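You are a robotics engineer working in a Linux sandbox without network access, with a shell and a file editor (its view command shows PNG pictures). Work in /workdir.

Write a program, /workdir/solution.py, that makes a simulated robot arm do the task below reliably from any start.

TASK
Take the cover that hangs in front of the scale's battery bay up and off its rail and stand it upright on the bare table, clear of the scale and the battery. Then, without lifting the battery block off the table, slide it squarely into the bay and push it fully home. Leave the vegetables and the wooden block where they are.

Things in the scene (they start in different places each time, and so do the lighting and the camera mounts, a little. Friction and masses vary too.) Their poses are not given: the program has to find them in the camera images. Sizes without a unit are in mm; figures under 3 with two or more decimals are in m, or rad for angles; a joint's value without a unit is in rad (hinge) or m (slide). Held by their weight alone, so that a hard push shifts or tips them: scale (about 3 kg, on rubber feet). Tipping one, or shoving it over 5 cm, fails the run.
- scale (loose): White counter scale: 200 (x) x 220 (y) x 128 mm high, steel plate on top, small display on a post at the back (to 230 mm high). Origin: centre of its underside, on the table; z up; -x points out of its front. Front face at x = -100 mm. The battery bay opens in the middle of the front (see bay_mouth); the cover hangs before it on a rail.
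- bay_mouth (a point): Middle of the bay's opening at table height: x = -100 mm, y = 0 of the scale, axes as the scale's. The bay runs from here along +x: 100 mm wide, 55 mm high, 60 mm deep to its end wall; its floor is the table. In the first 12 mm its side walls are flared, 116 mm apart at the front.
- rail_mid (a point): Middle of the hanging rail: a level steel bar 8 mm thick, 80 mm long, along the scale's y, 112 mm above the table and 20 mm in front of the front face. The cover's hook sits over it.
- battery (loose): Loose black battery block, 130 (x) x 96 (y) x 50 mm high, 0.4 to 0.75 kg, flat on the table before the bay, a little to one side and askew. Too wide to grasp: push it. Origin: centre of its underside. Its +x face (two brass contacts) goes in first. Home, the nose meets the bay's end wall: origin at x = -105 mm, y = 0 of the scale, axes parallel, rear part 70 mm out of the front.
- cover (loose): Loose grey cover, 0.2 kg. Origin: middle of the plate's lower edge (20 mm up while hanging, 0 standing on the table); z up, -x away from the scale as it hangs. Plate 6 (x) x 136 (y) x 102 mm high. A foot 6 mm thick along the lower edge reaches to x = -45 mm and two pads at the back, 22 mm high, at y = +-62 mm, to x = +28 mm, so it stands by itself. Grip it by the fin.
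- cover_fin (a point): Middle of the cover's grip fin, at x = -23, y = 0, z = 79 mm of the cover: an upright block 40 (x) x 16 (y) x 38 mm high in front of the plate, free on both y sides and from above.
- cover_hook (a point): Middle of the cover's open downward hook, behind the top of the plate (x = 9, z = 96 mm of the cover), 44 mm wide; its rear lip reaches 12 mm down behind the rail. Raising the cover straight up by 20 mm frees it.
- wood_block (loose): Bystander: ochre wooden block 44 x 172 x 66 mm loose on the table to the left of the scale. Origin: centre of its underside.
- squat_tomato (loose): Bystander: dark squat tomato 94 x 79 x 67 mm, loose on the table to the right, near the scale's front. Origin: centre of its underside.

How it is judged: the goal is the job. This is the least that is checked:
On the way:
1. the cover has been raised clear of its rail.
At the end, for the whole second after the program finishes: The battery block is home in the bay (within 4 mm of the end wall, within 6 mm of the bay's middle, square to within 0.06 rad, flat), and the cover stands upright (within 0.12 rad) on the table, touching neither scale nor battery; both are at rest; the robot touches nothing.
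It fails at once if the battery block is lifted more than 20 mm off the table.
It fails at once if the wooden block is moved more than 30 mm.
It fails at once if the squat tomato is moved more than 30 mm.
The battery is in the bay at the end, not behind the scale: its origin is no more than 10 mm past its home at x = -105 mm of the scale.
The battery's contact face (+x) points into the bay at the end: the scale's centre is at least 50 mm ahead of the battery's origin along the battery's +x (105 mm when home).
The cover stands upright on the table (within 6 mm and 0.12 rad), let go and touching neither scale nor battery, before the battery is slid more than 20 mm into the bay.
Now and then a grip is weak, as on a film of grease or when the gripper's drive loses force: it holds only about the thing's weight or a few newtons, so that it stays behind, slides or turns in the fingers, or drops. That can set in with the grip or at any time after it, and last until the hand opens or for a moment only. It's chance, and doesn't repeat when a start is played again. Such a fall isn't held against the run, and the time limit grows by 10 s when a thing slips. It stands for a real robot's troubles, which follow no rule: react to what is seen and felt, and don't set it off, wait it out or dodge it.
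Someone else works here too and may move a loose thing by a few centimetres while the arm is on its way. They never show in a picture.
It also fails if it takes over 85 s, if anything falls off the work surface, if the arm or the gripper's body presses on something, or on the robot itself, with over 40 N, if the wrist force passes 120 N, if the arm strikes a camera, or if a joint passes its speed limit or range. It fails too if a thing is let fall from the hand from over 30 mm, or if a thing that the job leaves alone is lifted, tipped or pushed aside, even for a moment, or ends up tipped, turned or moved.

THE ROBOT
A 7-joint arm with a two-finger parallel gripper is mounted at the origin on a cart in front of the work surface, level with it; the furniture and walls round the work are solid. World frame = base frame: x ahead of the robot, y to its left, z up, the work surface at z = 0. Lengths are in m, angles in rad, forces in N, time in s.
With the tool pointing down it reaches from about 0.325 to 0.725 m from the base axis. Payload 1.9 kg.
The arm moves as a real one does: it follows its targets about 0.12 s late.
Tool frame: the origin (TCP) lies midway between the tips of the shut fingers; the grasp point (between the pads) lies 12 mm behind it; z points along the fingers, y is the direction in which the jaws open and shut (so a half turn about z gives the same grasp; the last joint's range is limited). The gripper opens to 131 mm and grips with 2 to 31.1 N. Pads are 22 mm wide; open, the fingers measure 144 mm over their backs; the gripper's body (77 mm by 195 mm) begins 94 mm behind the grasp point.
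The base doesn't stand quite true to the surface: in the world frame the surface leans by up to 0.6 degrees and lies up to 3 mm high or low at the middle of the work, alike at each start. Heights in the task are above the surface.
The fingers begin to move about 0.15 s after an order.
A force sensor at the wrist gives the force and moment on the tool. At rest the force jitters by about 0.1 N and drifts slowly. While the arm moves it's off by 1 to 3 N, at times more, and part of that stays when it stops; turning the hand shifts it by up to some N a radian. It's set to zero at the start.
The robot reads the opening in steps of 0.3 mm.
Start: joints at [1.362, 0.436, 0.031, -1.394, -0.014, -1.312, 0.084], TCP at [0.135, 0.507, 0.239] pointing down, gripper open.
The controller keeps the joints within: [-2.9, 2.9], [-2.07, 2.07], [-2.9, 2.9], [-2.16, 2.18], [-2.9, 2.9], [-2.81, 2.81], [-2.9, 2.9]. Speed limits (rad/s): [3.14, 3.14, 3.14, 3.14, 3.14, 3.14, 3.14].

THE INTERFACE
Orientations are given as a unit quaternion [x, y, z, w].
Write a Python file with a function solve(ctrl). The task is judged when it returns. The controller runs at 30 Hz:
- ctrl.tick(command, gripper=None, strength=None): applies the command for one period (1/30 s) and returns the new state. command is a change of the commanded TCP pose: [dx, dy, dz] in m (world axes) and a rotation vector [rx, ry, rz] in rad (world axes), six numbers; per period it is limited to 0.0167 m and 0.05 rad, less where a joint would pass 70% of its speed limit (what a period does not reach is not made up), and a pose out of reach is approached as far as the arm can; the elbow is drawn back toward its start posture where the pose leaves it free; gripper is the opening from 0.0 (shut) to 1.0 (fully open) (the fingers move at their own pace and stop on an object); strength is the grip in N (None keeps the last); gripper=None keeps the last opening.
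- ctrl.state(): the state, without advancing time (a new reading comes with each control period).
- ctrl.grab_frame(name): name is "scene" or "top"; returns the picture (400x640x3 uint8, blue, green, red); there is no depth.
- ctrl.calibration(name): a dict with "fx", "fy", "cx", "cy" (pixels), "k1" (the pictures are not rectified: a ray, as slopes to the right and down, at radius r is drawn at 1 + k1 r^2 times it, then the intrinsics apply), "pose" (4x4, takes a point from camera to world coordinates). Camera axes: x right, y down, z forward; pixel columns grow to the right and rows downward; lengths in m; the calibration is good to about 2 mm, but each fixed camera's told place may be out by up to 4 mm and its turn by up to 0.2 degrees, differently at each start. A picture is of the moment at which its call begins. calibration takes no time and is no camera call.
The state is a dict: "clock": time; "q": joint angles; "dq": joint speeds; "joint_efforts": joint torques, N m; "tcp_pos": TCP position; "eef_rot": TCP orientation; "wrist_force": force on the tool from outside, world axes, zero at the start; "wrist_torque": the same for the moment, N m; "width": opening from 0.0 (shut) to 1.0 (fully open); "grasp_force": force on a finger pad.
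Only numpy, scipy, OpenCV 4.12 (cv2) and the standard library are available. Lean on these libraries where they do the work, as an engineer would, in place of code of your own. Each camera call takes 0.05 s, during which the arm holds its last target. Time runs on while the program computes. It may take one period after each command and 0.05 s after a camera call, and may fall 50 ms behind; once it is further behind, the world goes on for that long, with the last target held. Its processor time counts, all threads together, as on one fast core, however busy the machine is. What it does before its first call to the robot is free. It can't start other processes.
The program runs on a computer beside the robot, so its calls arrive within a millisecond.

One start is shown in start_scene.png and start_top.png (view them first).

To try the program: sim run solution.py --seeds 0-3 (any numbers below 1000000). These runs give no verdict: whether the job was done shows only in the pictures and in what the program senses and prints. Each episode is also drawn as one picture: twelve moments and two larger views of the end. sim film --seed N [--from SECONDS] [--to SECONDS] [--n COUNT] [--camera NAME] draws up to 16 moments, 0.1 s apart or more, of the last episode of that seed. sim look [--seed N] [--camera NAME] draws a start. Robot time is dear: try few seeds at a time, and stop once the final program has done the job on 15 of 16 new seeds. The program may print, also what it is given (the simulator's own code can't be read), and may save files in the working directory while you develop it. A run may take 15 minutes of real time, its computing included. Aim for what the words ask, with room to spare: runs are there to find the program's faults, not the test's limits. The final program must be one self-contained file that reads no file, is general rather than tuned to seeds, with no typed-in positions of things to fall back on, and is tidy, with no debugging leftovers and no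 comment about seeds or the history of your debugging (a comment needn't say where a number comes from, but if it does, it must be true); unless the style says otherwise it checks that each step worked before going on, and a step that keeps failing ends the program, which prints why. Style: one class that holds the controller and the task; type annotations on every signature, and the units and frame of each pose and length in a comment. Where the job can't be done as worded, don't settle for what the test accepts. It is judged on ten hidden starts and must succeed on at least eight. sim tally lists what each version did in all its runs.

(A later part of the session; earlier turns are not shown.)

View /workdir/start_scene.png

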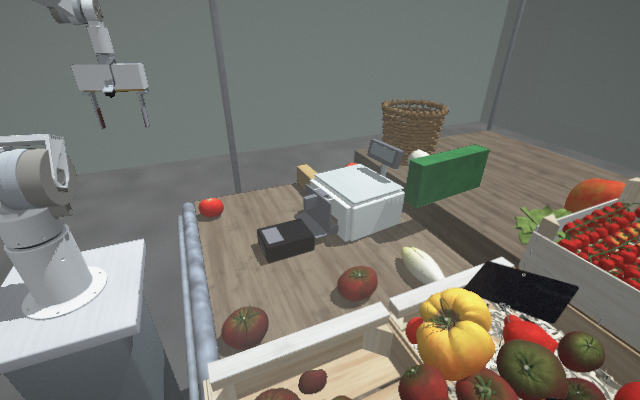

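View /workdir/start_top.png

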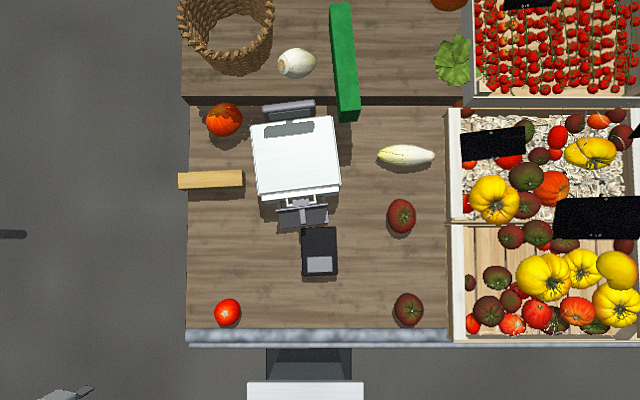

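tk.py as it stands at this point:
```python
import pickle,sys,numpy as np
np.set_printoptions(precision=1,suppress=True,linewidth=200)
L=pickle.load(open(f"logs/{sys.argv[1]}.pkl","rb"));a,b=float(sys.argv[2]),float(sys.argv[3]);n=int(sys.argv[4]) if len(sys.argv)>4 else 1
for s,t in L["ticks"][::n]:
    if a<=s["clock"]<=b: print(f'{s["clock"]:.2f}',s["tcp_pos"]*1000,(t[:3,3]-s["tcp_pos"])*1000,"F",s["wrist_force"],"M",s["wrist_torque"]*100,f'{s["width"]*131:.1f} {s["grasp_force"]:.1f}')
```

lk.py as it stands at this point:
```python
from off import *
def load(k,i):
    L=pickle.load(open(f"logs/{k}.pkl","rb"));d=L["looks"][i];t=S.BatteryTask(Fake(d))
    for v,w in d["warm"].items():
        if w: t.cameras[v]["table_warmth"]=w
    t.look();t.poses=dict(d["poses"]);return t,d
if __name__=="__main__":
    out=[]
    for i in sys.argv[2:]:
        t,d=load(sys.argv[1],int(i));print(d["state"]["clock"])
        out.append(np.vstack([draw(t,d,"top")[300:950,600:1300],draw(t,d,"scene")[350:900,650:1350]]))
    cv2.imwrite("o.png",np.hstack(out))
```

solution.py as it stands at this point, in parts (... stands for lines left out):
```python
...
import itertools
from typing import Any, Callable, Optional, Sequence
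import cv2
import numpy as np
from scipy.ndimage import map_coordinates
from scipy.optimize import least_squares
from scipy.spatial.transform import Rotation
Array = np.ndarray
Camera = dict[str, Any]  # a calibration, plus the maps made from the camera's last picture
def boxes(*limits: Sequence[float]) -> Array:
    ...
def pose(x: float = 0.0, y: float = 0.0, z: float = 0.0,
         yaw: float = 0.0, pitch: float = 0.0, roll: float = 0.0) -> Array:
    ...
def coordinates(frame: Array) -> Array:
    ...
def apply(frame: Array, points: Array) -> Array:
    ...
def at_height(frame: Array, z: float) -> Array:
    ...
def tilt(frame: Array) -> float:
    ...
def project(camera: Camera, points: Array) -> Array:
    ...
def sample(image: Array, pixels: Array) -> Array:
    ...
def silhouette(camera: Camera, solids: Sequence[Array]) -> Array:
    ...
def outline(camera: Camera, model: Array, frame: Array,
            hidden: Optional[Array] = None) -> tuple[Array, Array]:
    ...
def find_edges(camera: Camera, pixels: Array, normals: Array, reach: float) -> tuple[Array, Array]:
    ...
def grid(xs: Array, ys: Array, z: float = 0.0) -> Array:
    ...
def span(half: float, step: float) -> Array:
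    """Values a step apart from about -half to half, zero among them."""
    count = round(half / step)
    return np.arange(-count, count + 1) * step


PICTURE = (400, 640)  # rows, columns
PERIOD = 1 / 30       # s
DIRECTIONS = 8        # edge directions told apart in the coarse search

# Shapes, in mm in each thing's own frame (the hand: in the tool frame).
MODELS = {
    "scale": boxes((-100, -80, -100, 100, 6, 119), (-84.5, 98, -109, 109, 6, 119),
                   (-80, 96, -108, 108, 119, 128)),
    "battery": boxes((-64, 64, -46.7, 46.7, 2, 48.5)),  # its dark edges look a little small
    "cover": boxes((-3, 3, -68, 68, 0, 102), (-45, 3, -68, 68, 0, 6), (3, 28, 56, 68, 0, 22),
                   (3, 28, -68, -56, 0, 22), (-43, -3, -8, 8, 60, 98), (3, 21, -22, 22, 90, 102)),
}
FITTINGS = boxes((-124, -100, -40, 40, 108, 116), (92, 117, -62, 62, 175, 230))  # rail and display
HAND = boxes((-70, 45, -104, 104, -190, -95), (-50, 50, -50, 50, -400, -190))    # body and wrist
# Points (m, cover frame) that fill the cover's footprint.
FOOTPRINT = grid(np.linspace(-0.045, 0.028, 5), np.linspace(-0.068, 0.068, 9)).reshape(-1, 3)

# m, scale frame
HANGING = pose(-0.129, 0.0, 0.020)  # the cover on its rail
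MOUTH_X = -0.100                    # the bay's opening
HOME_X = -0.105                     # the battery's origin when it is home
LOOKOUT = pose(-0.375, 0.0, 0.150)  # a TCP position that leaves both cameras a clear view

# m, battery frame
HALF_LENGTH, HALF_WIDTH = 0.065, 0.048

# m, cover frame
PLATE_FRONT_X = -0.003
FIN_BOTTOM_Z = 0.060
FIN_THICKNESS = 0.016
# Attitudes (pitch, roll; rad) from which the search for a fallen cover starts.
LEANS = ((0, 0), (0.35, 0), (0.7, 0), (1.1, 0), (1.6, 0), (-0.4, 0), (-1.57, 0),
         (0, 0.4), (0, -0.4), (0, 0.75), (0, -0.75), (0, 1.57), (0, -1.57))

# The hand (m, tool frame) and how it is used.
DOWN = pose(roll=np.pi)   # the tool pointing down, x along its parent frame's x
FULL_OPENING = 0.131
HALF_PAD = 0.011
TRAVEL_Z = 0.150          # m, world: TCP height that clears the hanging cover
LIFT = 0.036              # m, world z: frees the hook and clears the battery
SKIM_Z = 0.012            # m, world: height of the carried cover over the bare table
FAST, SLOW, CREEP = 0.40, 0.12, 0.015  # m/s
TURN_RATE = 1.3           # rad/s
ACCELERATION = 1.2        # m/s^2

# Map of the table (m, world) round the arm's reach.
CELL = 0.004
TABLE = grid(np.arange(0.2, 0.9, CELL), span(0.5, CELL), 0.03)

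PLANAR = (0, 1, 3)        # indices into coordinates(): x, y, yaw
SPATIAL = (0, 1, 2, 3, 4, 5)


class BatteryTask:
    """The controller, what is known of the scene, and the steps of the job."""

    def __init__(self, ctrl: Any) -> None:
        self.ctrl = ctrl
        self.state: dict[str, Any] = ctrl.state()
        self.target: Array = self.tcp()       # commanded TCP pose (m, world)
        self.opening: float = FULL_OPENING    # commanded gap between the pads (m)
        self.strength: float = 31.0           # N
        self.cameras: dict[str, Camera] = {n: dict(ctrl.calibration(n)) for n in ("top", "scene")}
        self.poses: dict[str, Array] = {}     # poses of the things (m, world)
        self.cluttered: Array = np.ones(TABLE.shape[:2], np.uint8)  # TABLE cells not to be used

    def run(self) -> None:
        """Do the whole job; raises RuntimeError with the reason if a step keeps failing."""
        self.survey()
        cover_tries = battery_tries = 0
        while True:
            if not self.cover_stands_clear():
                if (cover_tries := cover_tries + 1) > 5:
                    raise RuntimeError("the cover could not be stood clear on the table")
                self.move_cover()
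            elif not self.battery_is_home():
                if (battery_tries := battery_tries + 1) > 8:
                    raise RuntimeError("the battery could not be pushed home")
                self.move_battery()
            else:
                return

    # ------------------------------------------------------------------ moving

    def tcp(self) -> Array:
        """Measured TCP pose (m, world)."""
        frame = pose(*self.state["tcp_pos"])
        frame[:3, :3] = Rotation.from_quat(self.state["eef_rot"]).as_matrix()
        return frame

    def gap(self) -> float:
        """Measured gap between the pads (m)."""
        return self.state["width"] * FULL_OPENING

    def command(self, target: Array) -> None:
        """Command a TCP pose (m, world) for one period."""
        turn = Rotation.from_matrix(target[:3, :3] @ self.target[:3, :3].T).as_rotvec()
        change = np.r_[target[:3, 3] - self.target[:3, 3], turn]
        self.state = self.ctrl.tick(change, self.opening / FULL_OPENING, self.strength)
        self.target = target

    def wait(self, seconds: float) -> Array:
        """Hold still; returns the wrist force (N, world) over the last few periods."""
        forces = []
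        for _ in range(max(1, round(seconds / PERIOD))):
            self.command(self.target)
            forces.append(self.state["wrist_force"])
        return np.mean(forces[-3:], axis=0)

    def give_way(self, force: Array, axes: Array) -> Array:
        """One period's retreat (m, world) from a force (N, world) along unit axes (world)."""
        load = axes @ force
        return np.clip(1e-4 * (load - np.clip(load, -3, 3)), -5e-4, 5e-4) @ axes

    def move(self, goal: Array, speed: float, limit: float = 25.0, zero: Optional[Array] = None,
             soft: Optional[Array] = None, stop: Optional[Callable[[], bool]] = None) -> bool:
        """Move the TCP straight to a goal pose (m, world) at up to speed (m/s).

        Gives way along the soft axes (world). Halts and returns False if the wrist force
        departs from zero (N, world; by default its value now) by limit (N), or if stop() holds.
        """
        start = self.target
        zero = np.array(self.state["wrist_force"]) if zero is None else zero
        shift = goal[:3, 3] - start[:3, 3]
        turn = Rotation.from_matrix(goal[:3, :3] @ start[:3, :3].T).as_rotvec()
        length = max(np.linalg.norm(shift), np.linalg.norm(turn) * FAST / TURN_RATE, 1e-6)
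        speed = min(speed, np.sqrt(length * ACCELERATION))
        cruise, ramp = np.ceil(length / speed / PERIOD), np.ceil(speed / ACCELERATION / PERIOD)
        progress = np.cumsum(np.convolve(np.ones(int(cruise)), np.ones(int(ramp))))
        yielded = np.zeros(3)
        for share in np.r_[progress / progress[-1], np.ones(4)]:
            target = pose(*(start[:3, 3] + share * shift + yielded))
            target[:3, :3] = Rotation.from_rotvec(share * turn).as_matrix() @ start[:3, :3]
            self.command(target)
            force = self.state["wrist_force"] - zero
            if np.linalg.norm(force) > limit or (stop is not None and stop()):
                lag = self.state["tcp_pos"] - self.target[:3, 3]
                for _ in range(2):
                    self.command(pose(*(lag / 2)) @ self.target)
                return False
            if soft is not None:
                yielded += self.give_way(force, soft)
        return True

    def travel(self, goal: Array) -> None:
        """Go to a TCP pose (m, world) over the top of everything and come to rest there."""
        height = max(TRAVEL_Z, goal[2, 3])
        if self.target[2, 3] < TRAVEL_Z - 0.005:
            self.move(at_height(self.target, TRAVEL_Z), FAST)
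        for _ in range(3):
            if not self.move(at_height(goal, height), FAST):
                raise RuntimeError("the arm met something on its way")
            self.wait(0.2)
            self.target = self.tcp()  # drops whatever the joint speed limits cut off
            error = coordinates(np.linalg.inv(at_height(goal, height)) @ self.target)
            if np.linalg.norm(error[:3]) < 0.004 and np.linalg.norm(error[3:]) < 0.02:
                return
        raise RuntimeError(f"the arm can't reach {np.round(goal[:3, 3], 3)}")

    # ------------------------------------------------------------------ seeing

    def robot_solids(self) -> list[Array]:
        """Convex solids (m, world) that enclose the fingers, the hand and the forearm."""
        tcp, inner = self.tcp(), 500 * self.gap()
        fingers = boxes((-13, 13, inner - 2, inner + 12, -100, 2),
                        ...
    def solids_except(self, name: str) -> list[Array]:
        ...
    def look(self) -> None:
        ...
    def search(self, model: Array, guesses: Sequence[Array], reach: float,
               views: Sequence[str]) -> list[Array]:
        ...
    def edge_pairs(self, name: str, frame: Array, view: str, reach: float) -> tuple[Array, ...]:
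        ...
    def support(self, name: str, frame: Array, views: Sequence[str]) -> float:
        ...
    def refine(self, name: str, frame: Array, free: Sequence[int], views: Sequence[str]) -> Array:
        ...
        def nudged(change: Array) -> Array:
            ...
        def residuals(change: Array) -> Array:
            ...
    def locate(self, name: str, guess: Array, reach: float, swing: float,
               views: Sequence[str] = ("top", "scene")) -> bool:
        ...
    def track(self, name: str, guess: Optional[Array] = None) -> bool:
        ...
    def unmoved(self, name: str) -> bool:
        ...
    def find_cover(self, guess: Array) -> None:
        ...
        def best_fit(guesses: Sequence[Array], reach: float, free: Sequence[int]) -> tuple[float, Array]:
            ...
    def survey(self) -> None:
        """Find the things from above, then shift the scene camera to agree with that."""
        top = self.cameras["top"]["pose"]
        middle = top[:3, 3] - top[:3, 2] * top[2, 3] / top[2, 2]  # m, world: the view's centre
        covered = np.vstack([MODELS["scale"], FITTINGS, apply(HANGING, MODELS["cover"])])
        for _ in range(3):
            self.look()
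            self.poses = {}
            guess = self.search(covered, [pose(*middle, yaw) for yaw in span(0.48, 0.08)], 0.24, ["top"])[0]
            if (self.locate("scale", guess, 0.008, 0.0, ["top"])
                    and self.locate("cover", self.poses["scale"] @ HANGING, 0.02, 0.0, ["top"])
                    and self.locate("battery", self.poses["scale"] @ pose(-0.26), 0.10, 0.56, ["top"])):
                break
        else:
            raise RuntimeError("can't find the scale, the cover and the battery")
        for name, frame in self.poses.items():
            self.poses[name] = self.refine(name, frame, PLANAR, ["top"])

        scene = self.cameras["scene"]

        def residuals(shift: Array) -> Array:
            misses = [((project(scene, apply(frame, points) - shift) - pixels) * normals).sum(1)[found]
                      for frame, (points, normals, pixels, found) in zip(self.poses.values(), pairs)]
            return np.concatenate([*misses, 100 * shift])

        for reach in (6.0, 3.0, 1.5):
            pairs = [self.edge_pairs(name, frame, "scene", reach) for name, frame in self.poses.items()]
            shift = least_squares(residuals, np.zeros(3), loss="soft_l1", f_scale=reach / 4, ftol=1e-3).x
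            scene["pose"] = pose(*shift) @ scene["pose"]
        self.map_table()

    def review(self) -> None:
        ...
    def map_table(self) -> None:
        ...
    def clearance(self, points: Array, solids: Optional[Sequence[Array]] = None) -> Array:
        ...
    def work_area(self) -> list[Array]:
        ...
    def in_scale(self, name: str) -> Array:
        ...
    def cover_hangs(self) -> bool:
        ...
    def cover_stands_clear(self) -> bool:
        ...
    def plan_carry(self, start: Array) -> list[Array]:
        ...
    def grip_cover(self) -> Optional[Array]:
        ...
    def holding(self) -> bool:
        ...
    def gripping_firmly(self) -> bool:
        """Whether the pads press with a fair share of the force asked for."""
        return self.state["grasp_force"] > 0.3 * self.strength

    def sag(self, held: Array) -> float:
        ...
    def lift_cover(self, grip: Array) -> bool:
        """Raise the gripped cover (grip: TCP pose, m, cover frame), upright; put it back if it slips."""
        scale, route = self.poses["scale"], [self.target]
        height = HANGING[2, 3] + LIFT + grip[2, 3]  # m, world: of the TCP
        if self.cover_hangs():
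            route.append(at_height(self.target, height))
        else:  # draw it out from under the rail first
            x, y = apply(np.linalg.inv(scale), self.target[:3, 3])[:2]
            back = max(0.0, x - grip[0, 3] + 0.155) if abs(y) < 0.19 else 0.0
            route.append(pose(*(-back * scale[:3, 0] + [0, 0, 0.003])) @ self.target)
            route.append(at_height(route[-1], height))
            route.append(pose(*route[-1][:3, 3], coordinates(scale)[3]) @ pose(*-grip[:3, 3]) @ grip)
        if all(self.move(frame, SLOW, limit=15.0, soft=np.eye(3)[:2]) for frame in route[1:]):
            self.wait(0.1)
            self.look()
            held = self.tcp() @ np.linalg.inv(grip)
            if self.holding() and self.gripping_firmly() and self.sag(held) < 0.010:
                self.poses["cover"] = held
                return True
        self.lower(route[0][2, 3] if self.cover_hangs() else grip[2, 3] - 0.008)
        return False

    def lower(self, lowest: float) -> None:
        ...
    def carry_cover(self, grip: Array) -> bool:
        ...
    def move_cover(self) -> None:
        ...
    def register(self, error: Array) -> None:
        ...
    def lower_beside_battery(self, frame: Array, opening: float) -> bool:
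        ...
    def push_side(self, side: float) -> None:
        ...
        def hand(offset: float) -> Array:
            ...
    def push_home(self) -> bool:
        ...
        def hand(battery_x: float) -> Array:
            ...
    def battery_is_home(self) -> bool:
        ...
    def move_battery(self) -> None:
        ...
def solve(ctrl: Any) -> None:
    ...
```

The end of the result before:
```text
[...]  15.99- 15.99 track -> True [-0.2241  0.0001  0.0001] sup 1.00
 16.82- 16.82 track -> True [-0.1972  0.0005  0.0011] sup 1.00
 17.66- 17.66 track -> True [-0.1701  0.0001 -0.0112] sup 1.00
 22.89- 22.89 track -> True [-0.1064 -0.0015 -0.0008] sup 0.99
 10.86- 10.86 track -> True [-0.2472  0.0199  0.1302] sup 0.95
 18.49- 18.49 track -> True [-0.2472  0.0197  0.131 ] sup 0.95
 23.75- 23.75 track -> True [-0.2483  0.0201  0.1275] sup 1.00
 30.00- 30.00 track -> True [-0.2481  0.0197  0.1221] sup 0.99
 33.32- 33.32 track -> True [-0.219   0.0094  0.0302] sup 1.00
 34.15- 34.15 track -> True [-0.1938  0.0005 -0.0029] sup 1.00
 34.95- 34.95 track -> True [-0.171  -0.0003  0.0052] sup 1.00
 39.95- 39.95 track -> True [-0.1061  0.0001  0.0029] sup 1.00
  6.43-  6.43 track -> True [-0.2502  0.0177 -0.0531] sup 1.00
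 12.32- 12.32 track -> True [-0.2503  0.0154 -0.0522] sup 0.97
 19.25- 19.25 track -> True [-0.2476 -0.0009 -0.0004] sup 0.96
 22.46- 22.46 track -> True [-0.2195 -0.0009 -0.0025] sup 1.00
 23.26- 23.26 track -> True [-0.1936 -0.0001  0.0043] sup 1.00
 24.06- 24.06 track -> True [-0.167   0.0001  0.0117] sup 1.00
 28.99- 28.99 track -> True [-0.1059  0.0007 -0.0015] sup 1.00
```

```bash
cd /workdir; python3 - <<'E'
s=open("solution.py").read()
a=s.index("        for _ in range(3):\n            if not self.move(at_height(goal, height)");b=s.index("    # ------------------------------------------------------------------ seeing")
s=s[:a]+'''        for _ in range(3):
            if not self.move(at_height(goal, height), FAST):
                raise RuntimeError("the arm met something on its way")
            for _ in range(5):
                self.wait(0.17)
                error = coordinates(np.linalg.inv(self.target) @ self.tcp())
                if np.linalg.norm(error[:3]) < 0.003 and np.linalg.norm(error[3:]) < 0.015:
                    return
            self.target = self.tcp()  # the controller doesn't make up what its limits cut off
        raise RuntimeError(f"the arm can't reach {np.round(goal[:3, 3], 3)}")

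'''+s[b:]
s=s.replace("> 0.3 * self.strength","> 0.8 * self.strength").replace("with a fair share of the force asked for","with about the force asked for")
s=s.replace("cover_tries + 1) > 5","cover_tries + 1) > 7")
a=s.index("        scale, route = self.poses");b=s.index("        if all(self.move(frame, SLOW, limit=15.0")
s=s[:a]+'''        scale, route = self.poses["scale"], [self.target]
        height = HANGING[2, 3] + LIFT + grip[2, 3]  # m, world: of the TCP
        if self.cover_hangs():
            route.append(at_height(self.target, height))
        else:
            x, y, _ = apply(np.linalg.inv(scale), self.target[:3, 3])
            back = scale[:3, 0] * (max(0.0, x - grip[0, 3] - RAIL_FREE_X) if abs(y) < 0.19 else 0.0)
            raised = self.target[:3, 3] * [1, 1, 0] + [0, 0, height]
            if apply(self.poses["cover"], HOOK)[2] < RAIL_UNDERSIDE_Z:
                route.append(pose(*([0, 0, 0.003] - back)) @ self.target)
            route.append(at_height(route[-1], height))
            route.append(pose(*(raised - back), coordinates(scale)[3]) @ pose(*-grip[:3, 3]) @ grip)
'''+s[b:]
s=s.replace('''MOUTH_X = ''','''RAIL_UNDERSIDE_Z = 0.108
RAIL_FREE_X = -0.155                # the cover's origin when its hook is well in front of the rail
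MOUTH_X = ''').replace('''PLATE_FRONT_X = ''','''HOOK = np.array([0.009, 0.0, 0.096])
PLATE_FRONT_X = ''')
open("solution.py","w").write(s)
E
cat > drop.py <<'E'

_cmd=BatteryTask.command; _carry=BatteryTask.carry_cover; _D={}
def _c2(self,grip):
    _D.setdefault("p0",self.target[:3,3].copy()); return _carry(self,grip)
def _c3(self,target):
    if "p0" in _D and "t" not in _D and np.linalg.norm(self.state["tcp_pos"]-_D["p0"])>DROP_AT: _D["t"]=self.state["clock"]
    o=self.opening
    if "t" in _D and self.state["clock"]-_D["t"]<0.2: self.opening=0.018
    _cmd(self,target); self.opening=o
BatteryTask.command=_c3; BatteryTask.carry_cover=_c2
E
for p in "2 0.07" "4 0.02" "11 0.10"; do set -- $p; (cat solution.py hooks.py; echo "DROP_AT=$2"; cat drop.py) > devdrop.py; sim run devdrop.py --seeds $1; done; for k in 7 8 9; do echo; grep -hE "sag|cover\(|False|register" logs/$k.txt | grep -v "is_home\|stands_clear"|cut -c1-180; done
```

```text
seed 2: ran (46.28 s, 0.45 s of it while the program computed)
  peaks (forces smoothed over 0.04 s; joint_speed as a share of its limit): {'wrist_N': 10.68, 'joint_speed': 0.44}
  printed:
    DONE 44.8 [-0.1068 -0.0002 -0.0049] [ 0.4979 -0.2127  0.      0.0896  0.      0.    ]
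    log 7
seed 2 drawn, picture: /workdir/pics/film_20_2.png
1 run
seed 4: ran (32.94 s, 0.47 s of it while the program computed)
  peaks (forces smoothed over 0.04 s; joint_speed as a share of its limit): {'wrist_N': 12.01, 'joint_speed': 0.4}
  printed:
    DONE 31.4 [-0.1062 -0.0002 -0.0029] [ 0.4981 -0.1967  0.      0.0459  0.      0.    ]
    log 8
seed 4 drawn, picture: /workdir/pics/film_21_4.png
1 run
seed 11: ran (40.18 s, 0.61 s of it while the program computed)
  peaks (forces smoothed over 0.04 s; joint_speed as a share of its limit): {'wrist_N': 10.03, 'joint_speed': 0.44}
  printed:
    DONE 38.6 [-0.107  -0.0002 -0.0083] [ 0.49   -0.1967  0.      0.0771  0.      0.    ]
    log 9
seed 11 drawn, picture: /workdir/pics/film_22_11.png
1 run

  3.92-  4.69 move([0.6426 0.0099 0.08   0.1012 0.     3.1416], 0.0150) -> False F [-4.4 -0.1  4.5] err [ 0.5 -0.1  0. ] gap 49.8
  0.00-  5.56 grip_cover() -> [-0.016   0.      0.06    0.      0.      3.1416] 
  5.56-  6.16 lift_cover([-0.016   0.      0.06    0.      0.      3.1416]) -> False 
  8.59-  8.59 find_cover([0.6446 0.0101 0.02   0.1012 0.     0.    ]) -> None [0.6436 0.0207 0.02   0.1314 0.     0.    ] sup 1.00
 11.18- 11.94 move([0.6416 0.0204 0.08   0.1314 0.     3.1416], 0.0150) -> False F [-5.4 -0.2  4.7] err [0.1 0.1 0. ] gap 49.8
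  8.59- 12.81 grip_cover() -> [-0.016   0.      0.06    0.      0.      3.1416] 
 13.41- 13.41 sag([ 0.6384  0.0178  0.0562  0.1261  0.0042 -0.0033]) -> -0.0040 [0.6 0.9 0.9 0.9 0.9 0.9 0.6 0.2 0.2 0.3 0.2 0.3 0.3 0.2 0.3 0.2 0.3 0.3 0.2 0.2 0.2 0.2 0.2 0.2 0.2
 12.81- 13.41 lift_cover([-0.016   0.      0.06    0.      0.      3.1416]) -> True 
 14.74- 14.97 move([ 0.4801 -0.2216  0.072   0.1009  0.      3.1416], 0.1500) -> False F [-2.3 -0.7 -0.6] err [-4.8 -5.9 -1.8] gap 2.0
 13.41- 14.97 carry_cover([-0.016   0.      0.06    0.      0.      3.1416]) -> False 
 17.21- 17.21 find_cover([ 0.5868 -0.0892  0.      0.101   0.0001 -0.0018]) -> None [ 0.5719 -0.099   0.     -0.1439  0.      0.    ] sup 0.99
 17.21- 20.31 grip_cover() -> [-0.02    0.      0.06    0.      0.      3.1416] 
 22.14- 22.14 sag([ 0.5733 -0.0948  0.0561  0.0937 -0.     -0.0023]) -> -0.0020 [0.4 0.7 1.  1.  1.  1.  0.6 0.6 0.5 0.5 0.3 0.2 0.2 0.2 0.2 0.2 0.2 0.1 0.2 0.2 0.2 0.1 0.2 0.1 0.1
 20.31- 22.14 lift_cover([-0.02    0.      0.06    0.      0.      3.1416]) -> True 
 24.01- 24.57 move([ 0.4761 -0.2139  0.052   0.0958  0.      3.1416], 0.0300) -> False F [-1.7  0.9  7.7] err [ 0.4 -0.2 -0. ] gap 15.7
 22.14- 24.57 carry_cover([-0.02    0.      0.06    0.      0.      3.1416]) -> True 
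 27.41- 27.41 find_cover([ 0.4979 -0.2126  0.      0.0957 -0.0009 -0.0029]) -> None [ 0.4969 -0.2121  0.      0.0908  0.      0.    ] sup 1.00
 27.41- 27.41 register([ 0.001  -0.0005  0.    ]) -> None 
 34.77- 34.77 find_cover([ 0.4979 -0.2126  0.      0.0908  0.      0.    ]) -> None [ 0.4979 -0.2126  0.      0.0909  0.      0.    ] sup 1.00
 41.83- 42.60 move([0.6054 0.0074 0.016  0.0958 0.     3.1416], 0.0100) -> False F [-8.6  0.2  5.2] err [-0. -0.  0.] gap 60.1
 44.83- 44.83 find_cover([ 0.4979 -0.2126  0.      0.0909  0.      0.    ]) -> None [ 0.4979 -0.2127  0.      0.0896  0.      0.    ] sup 1.00

  3.73-  5.09 move([0.6189 0.0221 0.08   0.0508 0.     3.1416], 0.0150) -> False F [-5.5  1.3  4.8] err [ 0.   0.  -0.1] gap 49.8
  0.00-  5.96 grip_cover() -> [-0.016   0.      0.06    0.      0.      3.1416] 
  6.56-  6.56 sag([ 0.6265  0.0213  0.0558  0.0498  0.0003 -0.0021]) -> 0.0020 [0.2 0.5 0.5 0.7 0.9 1.  0.9 0.6 0.6 0.6 0.5 0.5 0.4 0.4 0.2 0.1 0.1 0.1 0.1 0.1 0.  0.1 0.  0.  0.  
  5.96-  6.56 lift_cover([-0.016   0.      0.06    0.      0.      3.1416]) -> True 
  6.56-  7.53 move([ 0.6118 -0.0695  0.1158  0.0479  0.      3.1416], 0.2000) -> False F [ 0.   0.9 -0.1] err [ 0.3  1.2 -0.2] gap 2.0
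  6.56-  7.53 carry_cover([-0.016   0.      0.06    0.      0.      3.1416]) -> False 
  9.93-  9.93 find_cover([ 0.6292 -0.0694  0.      0.0454 -0.0008 -0.0026]) -> None [ 0.609  -0.0741  0.     -0.273   0.      0.    ] sup 1.00
  9.93- 13.25 grip_cover() -> [-0.02    0.      0.06    0.      0.      3.1416] 
 15.35- 15.35 sag([ 0.6016 -0.0689  0.0561  0.0452  0.     -0.0024]) -> -0.0020 [0.3 0.9 1.  1.  1.  1.  0.8 0.5 0.4 0.4 0.2 0.2 0.1 0.1 0.2 0.1 0.1 0.1 0.  0.  0.  0.  0.  0.  0. 
 13.25- 15.35 lift_cover([-0.02    0.      0.06    0.      0.      3.1416]) -> True 
 17.57- 18.18 move([ 0.476  -0.1969  0.052   0.0473  0.      3.1416], 0.0300) -> False F [-2.6  2.8 13.4] err [ 0.  0. -0.] gap 15.7
 15.35- 18.18 carry_cover([-0.02    0.      0.06    0.      0.      3.1416]) -> True 
 21.04- 21.04 find_cover([ 0.498  -0.1967  0.      0.0471 -0.0013 -0.0031]) -> None [ 0.498  -0.1951  0.      0.0478  0.      0.    ] sup 1.00
 21.04- 21.04 register([ 0.0001 -0.0016  0.    ]) -> None 
 27.62- 29.22 move([0.582  0.0219 0.016  0.0476 0.     3.1416], 0.0100) -> False F [-8.   1.2  6.2] err [-0.  0. -0.] gap 60.1
 31.45- 31.45 find_cover([ 0.498  -0.1967  0.      0.0478  0.      0.    ]) -> None [ 0.4981 -0.1967  0.      0.0459  0.      0.    ] sup 1.00

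  3.79-  5.29 move([0.6346 0.0166 0.08   0.07   0.     3.1416], 0.0150) -> False F [-6.1  0.5  5.1] err [ 0.1  0.  -0. ] gap 49.8
  0.00-  6.16 grip_cover() -> [-0.016   0.      0.06    0.      0.      3.1416] 
  6.76-  6.76 sag([ 0.6434  0.016   0.0557  0.0691  0.0005 -0.0021]) -> 0.0020 [0.3 0.4 0.5 0.5 0.7 1.  0.9 0.6 0.6 0.5 0.5 0.5 0.5 0.3 0.2 0.1 0.1 0.1 0.1 0.1 0.1 0.1 0.1 0.1 0.1 
  6.16-  6.76 lift_cover([-0.016   0.      0.06    0.      0.      3.1416]) -> True 
  8.13-  8.43 move([ 0.472  -0.2052  0.072   0.0725  0.      3.1416], 0.1500) -> False F [-2.1 -0.6 -0.9] err [-5.9 -8.6 -2.3] gap 2.0
  6.76-  8.43 carry_cover([-0.016   0.      0.06    0.      0.      3.1416]) -> False 
 10.67- 10.67 find_cover([ 0.5606 -0.1012  0.      0.0693  0.0017 -0.003 ]) -> None [ 0.5372 -0.1008  0.     -0.2357  0.      0.    ] sup 0.99
 10.67- 13.87 grip_cover() -> [-0.02    0.      0.06    0.      0.      3.1416] 
 15.87- 15.87 sag([ 0.539  -0.0953  0.0562  0.0689 -0.     -0.0024]) -> 0.0000 [0.4 0.9 1.  1.  1.  1.  0.8 0.6 0.6 0.5 0.4 0.4 0.3 0.2 0.2 0.2 0.2 0.2 0.2 0.1 0.1 0.1 0.1 0.1 0.1 
 13.87- 15.87 lift_cover([-0.02    0.      0.06    0.      0.      3.1416]) -> True 
 17.64- 18.24 move([ 0.4681 -0.1974  0.052   0.071   0.      3.1416], 0.0300) -> False F [-2.6  1.8 11.6] err [ 0. -0. -0.] gap 15.7
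 15.87- 18.24 carry_cover([-0.02    0.      0.06    0.      0.      3.1416]) -> True 
 21.07- 21.07 find_cover([ 0.49   -0.1967  0.      0.0709 -0.0011 -0.003 ]) -> None [ 0.4892 -0.197   0.      0.077   0.      0.    ] sup 1.00
 21.07- 21.07 register([0.0008 0.0004 0.    ]) -> None 
 28.34- 28.34 find_cover([ 0.49   -0.1967  0.      0.077   0.      0.    ]) -> None [ 0.4898 -0.1966  0.      0.079   0.      0.    ] sup 0.99
 34.74- 36.38 move([0.5981 0.0216 0.016  0.0712 0.     3.1416], 0.0100) -> False F [-8.6  0.8  5.5] err [-0.  0.  0.] gap 60.1
 38.64- 38.64 find_cover([ 0.4898 -0.1966  0.      0.079   0.      0.    ]) -> None [ 0.49   -0.1967  0.      0.0771  0.      0.    ] sup 1.00
```

```bash
cd /workdir; python3 tk.py 7 5.2 6.7; sed -n 5,32p logs/7.txt | cut -c1-170; sim film --seed 2 --from 2 --to 8 --n 16 --camera scene; python3 lk.py 7 1 2 3
```

View /workdir/o.png

```text
5.22 [626.3   7.1  80.4] [-2.   0.3 -0. ] F [-0.3 -0.2 -0.1] M [-1.  -1.4 -0.5] 45.4 0.0
5.26 [626.2   7.1  80.4] [-1.9  0.4 -0. ] F [-0.1 -0.2  0.1] M [-0.7 -1.2  0.4] 39.9 0.0
5.29 [626.2   7.1  80.4] [-1.9  0.4 -0.1] F [-0.3 -0.1 -0. ] M [-1.2 -1.1 -0.5] 33.5 0.0
5.33 [626.1   7.   80.5] [-1.8  0.4 -0.1] F [-0.1 -0.2  0. ] M [-1.1 -1.5 -0.6] 26.6 0.0
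5.36 [626.    7.1  80.5] [-1.8  0.4 -0.1] F [-0.2 -0.2 -0. ] M [ 0.8 -0.8 -0.6] 19.8 0.0
5.39 [626.    7.1  80.5] [-1.7  0.4 -0.1] F [-0.3 -0.1 -0.2] M [-0.1 -2.5 -0.7] 15.7 30.9
5.42 [626.    7.1  80.5] [-1.7  0.4 -0.1] F [-0.2 -0.2 -0.2] M [ 0.5 -3.1 -1.5] 15.7 31.0
5.46 [626.    7.1  80.5] [-1.7  0.4 -0.1] F [-0.  -0.2 -0.2] M [-0.6 -4.4 -2.2] 15.7 31.0
5.49 [626.    7.1  80.5] [-1.7  0.4 -0.2] F [ 0.  -0.2 -0.3] M [ 0.5 -6.7 -0.4] 15.7 31.0
5.53 [626.    7.1  80.5] [-1.7  0.4 -0.1] F [-0.1 -0.3 -0.3] M [-1.3 -6.8 -1.5] 15.7 31.0
5.56 [626.    7.   80.5] [-1.7  0.4 -0.1] F [ 0.  -0.2 -0.3] M [-0.7 -9.1 -1.8] 15.7 31.0
5.59 [625.9   7.   80.5] [-1.6  0.4 -0.2] F [-0.3  0.  -0.2] M [-4.3 -7.8 -2.2] 15.7 23.1
5.62 [625.8   7.1  80.5] [-1.5  0.4  1.1] F [ 0.2 -0.3 -0.8] M [-1. -8. -1.] 16.0 7.8
5.66 [625.3   7.1  80.8] [-1.1  0.3  3.5] F [ 0.1 -0.3 -1. ] M [-0.8 -7.2 -2.9] 16.0 5.1
5.69 [624.5   7.1  81.6] [-0.2  0.4  6.7] F [ 0.2 -0.3 -1.4] M [-1.3 -4.6 -2.8] 16.0 4.7
5.72 [623.7   7.   83.4] [0.6 0.4 8.8] F [-0.1 -0.7 -1. ] M [-2.6 -0.3 -1.9] 16.0 4.5
5.76 [623.8   7.   86.5] [0.5 0.4 9.7] F [ 0.1 -0.8 -0.9] M [ 0.8  0.5 -2.6] 16.0 4.5
5.79 [624.3   7.1  90.6] [-0.   0.4  9.6] F [-0.1  0.2 -1.3] M [ 3.  -0.4 -1.2] 16.0 4.5
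5.83 [625.    7.2  95.1] [-0.7  0.3  9. ] F [-0.1  0.  -0.7] M [ 3.9 -0.6 -2.1] 16.0 4.5
5.86 [625.5   7.2  99.6] [-1.3  0.2  8.5] F [-0.5 -1.2 -0.3] M [ 4.1 -1.7 -2. ] 16.0 4.5
5.89 [625.8   7.2 103.9] [-1.5  0.2  8.2] F [ 0.2 -0.9 -0.2] M [ 4.3 -1.3 -2.1] 16.0 4.5
5.92 [626.    7.3 107.8] [-1.7  0.1  6.9] F [-0.7 -0.7 -0. ] M [ 6.  -0.5 -2.9] 16.0 4.5
5.96 [626.1   7.3 111.3] [-1.9  0.1  4.7] F [-0.9  0.4 -0.5] M [ 7.4  1.2 -1.6] 16.0 4.5
5.99 [626.5   7.3 114.2] [-2.2  0.1  1.8] F [-0.3  0.2 -0.1] M [ 6.9  0.2 -1.7] 15.7 4.5
6.03 [626.7   7.3 116. ] [-2.4  0.1  0. ] F [-0.2  0.3  0.5] M [ 6.9 -0.3 -0.6] 15.7 4.5
6.06 [626.6   7.4 116.7] [-2.3  0.  -0.7] F [-0.2  0.2  1.2] M [14.1 -0.6  0.3] 14.7 4.5
6.09 [626.6   7.3 117.2] [-2.3  0.1 -1.2] F [-1.6  0.6  6.1] M [ 4.1  8.7 -3.6] 10.6 3.6
6.12 [627.    6.9 118.1] [-2.7  0.6 -2.1] F [-0.1 -0.5  1.8] M [-3.2 -0.3  1. ] 5.1 0.3
6.16 [626.6   6.7 117.9] [-2.3  0.7 -1.9] F [-1.   0.1  4.5] M [ 3.9  8.6 -0.4] 2.7 2.5
6.29 [626.9   6.4 117.9] [-2.6  1.  -1.9] F [-0.4 -0.3  4.9] M [-3.   4.4 -0.2] 0.3 2.5
6.33 [626.9   6.4 117.9] [-2.6  1.  -1.9] F [-0.1 -0.4  4.5] M [-4.4 -0.1  0.2] 0.3 2.3
6.36 [626.9   6.4 117.9] [-2.6  1.  -1.9] F [-0.2 -0.4  5.3] M [-3.4  0.2 -0.2] 0.3 2.7
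6.39 [626.9   6.4 117.9] [-2.6  1.  -1.9] F [-0.2 -0.4  5.3] M [-3.4  0.8 -0.9] 0.3 2.7
6.42 [626.8   6.3 117.8] [-2.5  1.2 -1.8] F [-0.2 -0.8  5.3] M [-20.4   2.   -0.4] 1.4 2.7
6.46 [626.5   5.  117.7] [-2.2  2.4 -1.7] F [-0.6 -2.3  5.9] M [-48.7   9.9   0.1] 5.1 2.8
6.49 [626.1   3.5 117.6] [-1.8  3.9 -1.6] F [-1.  -3.   6.2] M [-58.7  18.   -0.4] 10.6 3.0
6.53 [625.8   2.2 117.6] [-1.6  5.2 -1.6] F [-0.9 -3.8  5.5] M [-59.3  20.9   0.7] 17.1 2.9
6.56 [625.6   1.5 117.5] [-1.3  6.  -1.5] F [-1.2 -3.7  5.8] M [-61.3  24.9   1.8] 23.6 3.0
6.59 [625.5   1.5 117.5] [-1.2  6.  -1.5] F [-1.7 -3.5  6.1] M [-58.2  28.9   2.3] 30.7 3.1
6.62 [625.4   0.8 117.7] [-1.1  6.6 -1.7] F [-2.1 -6.   6.4] M [-82.4  36.4  -4.5] 37.6 3.8
6.66 [625.5   2.1 117.4] [-1.2  5.3 -1.4] F [-1.  -1.4  0.5] M [-15.1  10.8   0.8] 43.7 0.4
6.69 [625.2   4.  116.1] [-0.9  3.5 -0.1] F [-0.1 -1.  -0.4] M [-8.4 -0.1 -0.5] 46.8 0.1
  0.00-  0.00 cover_stands_clear() -> False 
  0.00-  2.52 move([0.6187 0.0075 0.15   0.1012 0.     3.1416], 0.4000) -> True F [-0.3 -0.7 -0.1] err [-0.5 -1.4 -1.4] gap 49.8
  2.69-  2.69 unmoved(scale) -> True 
  2.69-  3.02 move([0.6187 0.0075 0.145  0.1012 0.     3.1416], 0.1200) -> True F [-0.2 -0.4 -0.3] err [1.  0.1 0.7] gap 49.8
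  3.02-  3.79 move([0.6187 0.0075 0.08   0.1012 0.     3.1416], 0.1200) -> True F [-0.5 -0.1 -0.4] err [ 0.4 -0.2 -0.1] gap 49.8
  3.92-  4.69 move([0.6426 0.0099 0.08   0.1012 0.     3.1416], 0.0150) -> False F [-4.4 -0.1  4.5] err [ 0.5 -0.1  0. ] gap 49.8
  4.69-  4.92 move([0.6243 0.0074 0.0804 0.1012 0.     3.1416], 0.1200) -> True F [-0.3 -0.3 -0. ] err [ 3.3  0.  -0.1] gap 49.8
  0.00-  5.56 grip_cover() -> [-0.016   0.      0.06    0.      0.      3.1416] 
  5.56-  6.06 move([0.6243 0.0074 0.116  0.1012 0.     3.1416], 0.1200) -> True F [-0.2  0.2  1.2] err [ 2.3 -0.   0.7] gap 14.7
  5.56-  6.16 lift_cover([-0.016   0.      0.06    0.      0.      3.1416]) -> False 
  6.76-  7.39 move([0.6193 0.0069 0.166  0.1012 0.     3.1416], 0.1200) -> True F [-0.4 -0.2  0.4] err [ 2.3 -0.5  0.6] gap 49.8
  7.39-  8.43 move([ 0.4003 -0.0149  0.15    0.1019  0.      3.1416], 0.4000) -> True F [-0.  -0.5  0.2] err [ 3.8 -0.6  3. ] gap 49.8
  8.59-  8.59 track(scale) -> True [0.7734 0.0232 0.1009] sup 0.78
  8.59-  8.59 track(battery) -> True [-0.2495  0.0351  0.1797] sup 0.95
  8.59-  8.59 find_cover([0.6446 0.0101 0.02   0.1012 0.     0.    ]) -> None [0.6436 0.0207 0.02   0.1314 0.     0.    ] sup 1.00
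  8.59-  8.59 cover_stands_clear() -> False 
  8.59-  9.78 move([0.6178 0.0173 0.15   0.1314 0.     3.1416], 0.4000) -> True F [-0.1 -0.4 -0.5] err [-1.2  0.3 -5.3] gap 49.8
  9.94-  9.94 unmoved(scale) -> True 
  9.94- 10.28 move([0.6178 0.0173 0.145  0.1314 0.     3.1416], 0.1200) -> True F [-0.2 -0.4 -0.4] err [ 1.5 -0.2  1.5] gap 49.8
 10.28- 11.04 move([0.6178 0.0173 0.08   0.1314 0.     3.1416], 0.1200) -> True F [-0.4 -0.2 -0.3] err [ 0.4 -0.3 -0.1] gap 49.8
 11.18- 11.94 move([0.6416 0.0204 0.08   0.1314 0.     3.1416], 0.0150) -> False F [-5.4 -0.2  4.7] err [0.1 0.1 0. ] gap 49.8
 11.94- 12.18 move([0.6235 0.0173 0.0803 0.1314 0.     3.1416], 0.1200) -> True F [-1.2  0.   1. ] err [ 3.   0.4 -0.1] gap 49.8
  8.59- 12.81 grip_cover() -> [-0.016   0.      0.06    0.      0.      3.1416] 
 12.81- 13.31 move([0.6235 0.0173 0.116  0.1314 0.     3.1416], 0.1200) -> True F [-4.3  0.1 -1.6] err [-0.5 -1.2  0.6] gap 15.7
 13.41- 13.41 sag([ 0.6384  0.0178  0.0562  0.1261  0.0042 -0.0033]) -> -0.0040 [0.6 0.9 0.9 0.9 0.9 0.9 0.6 0.2 0.2 0.3 0.2 0.3 0.3 0.2 0.3 0.2 0.3 0.3 0.2 0.2 0.2 0.2 0
 12.81- 13.41 lift_cover([-0.016   0.      0.06    0.      0.      3.1416]) -> True 
 13.41- 13.41 track(battery) -> True [-0.2498  0.0358  0.1674] sup 1.00
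 13.41- 13.41 plan_carry([ 0.6384  0.0178  0.0562  0.1261  0.0042 -0.0033]) -> [ 0.6384 -0.0124  0.0562  0.1009  0.      0.    ] [ 0.591  -0.0816  0.0562  0.1009  0.     
picture: /workdir/pics/part_0_2.png
2.6917
6.1583
8.5917
```

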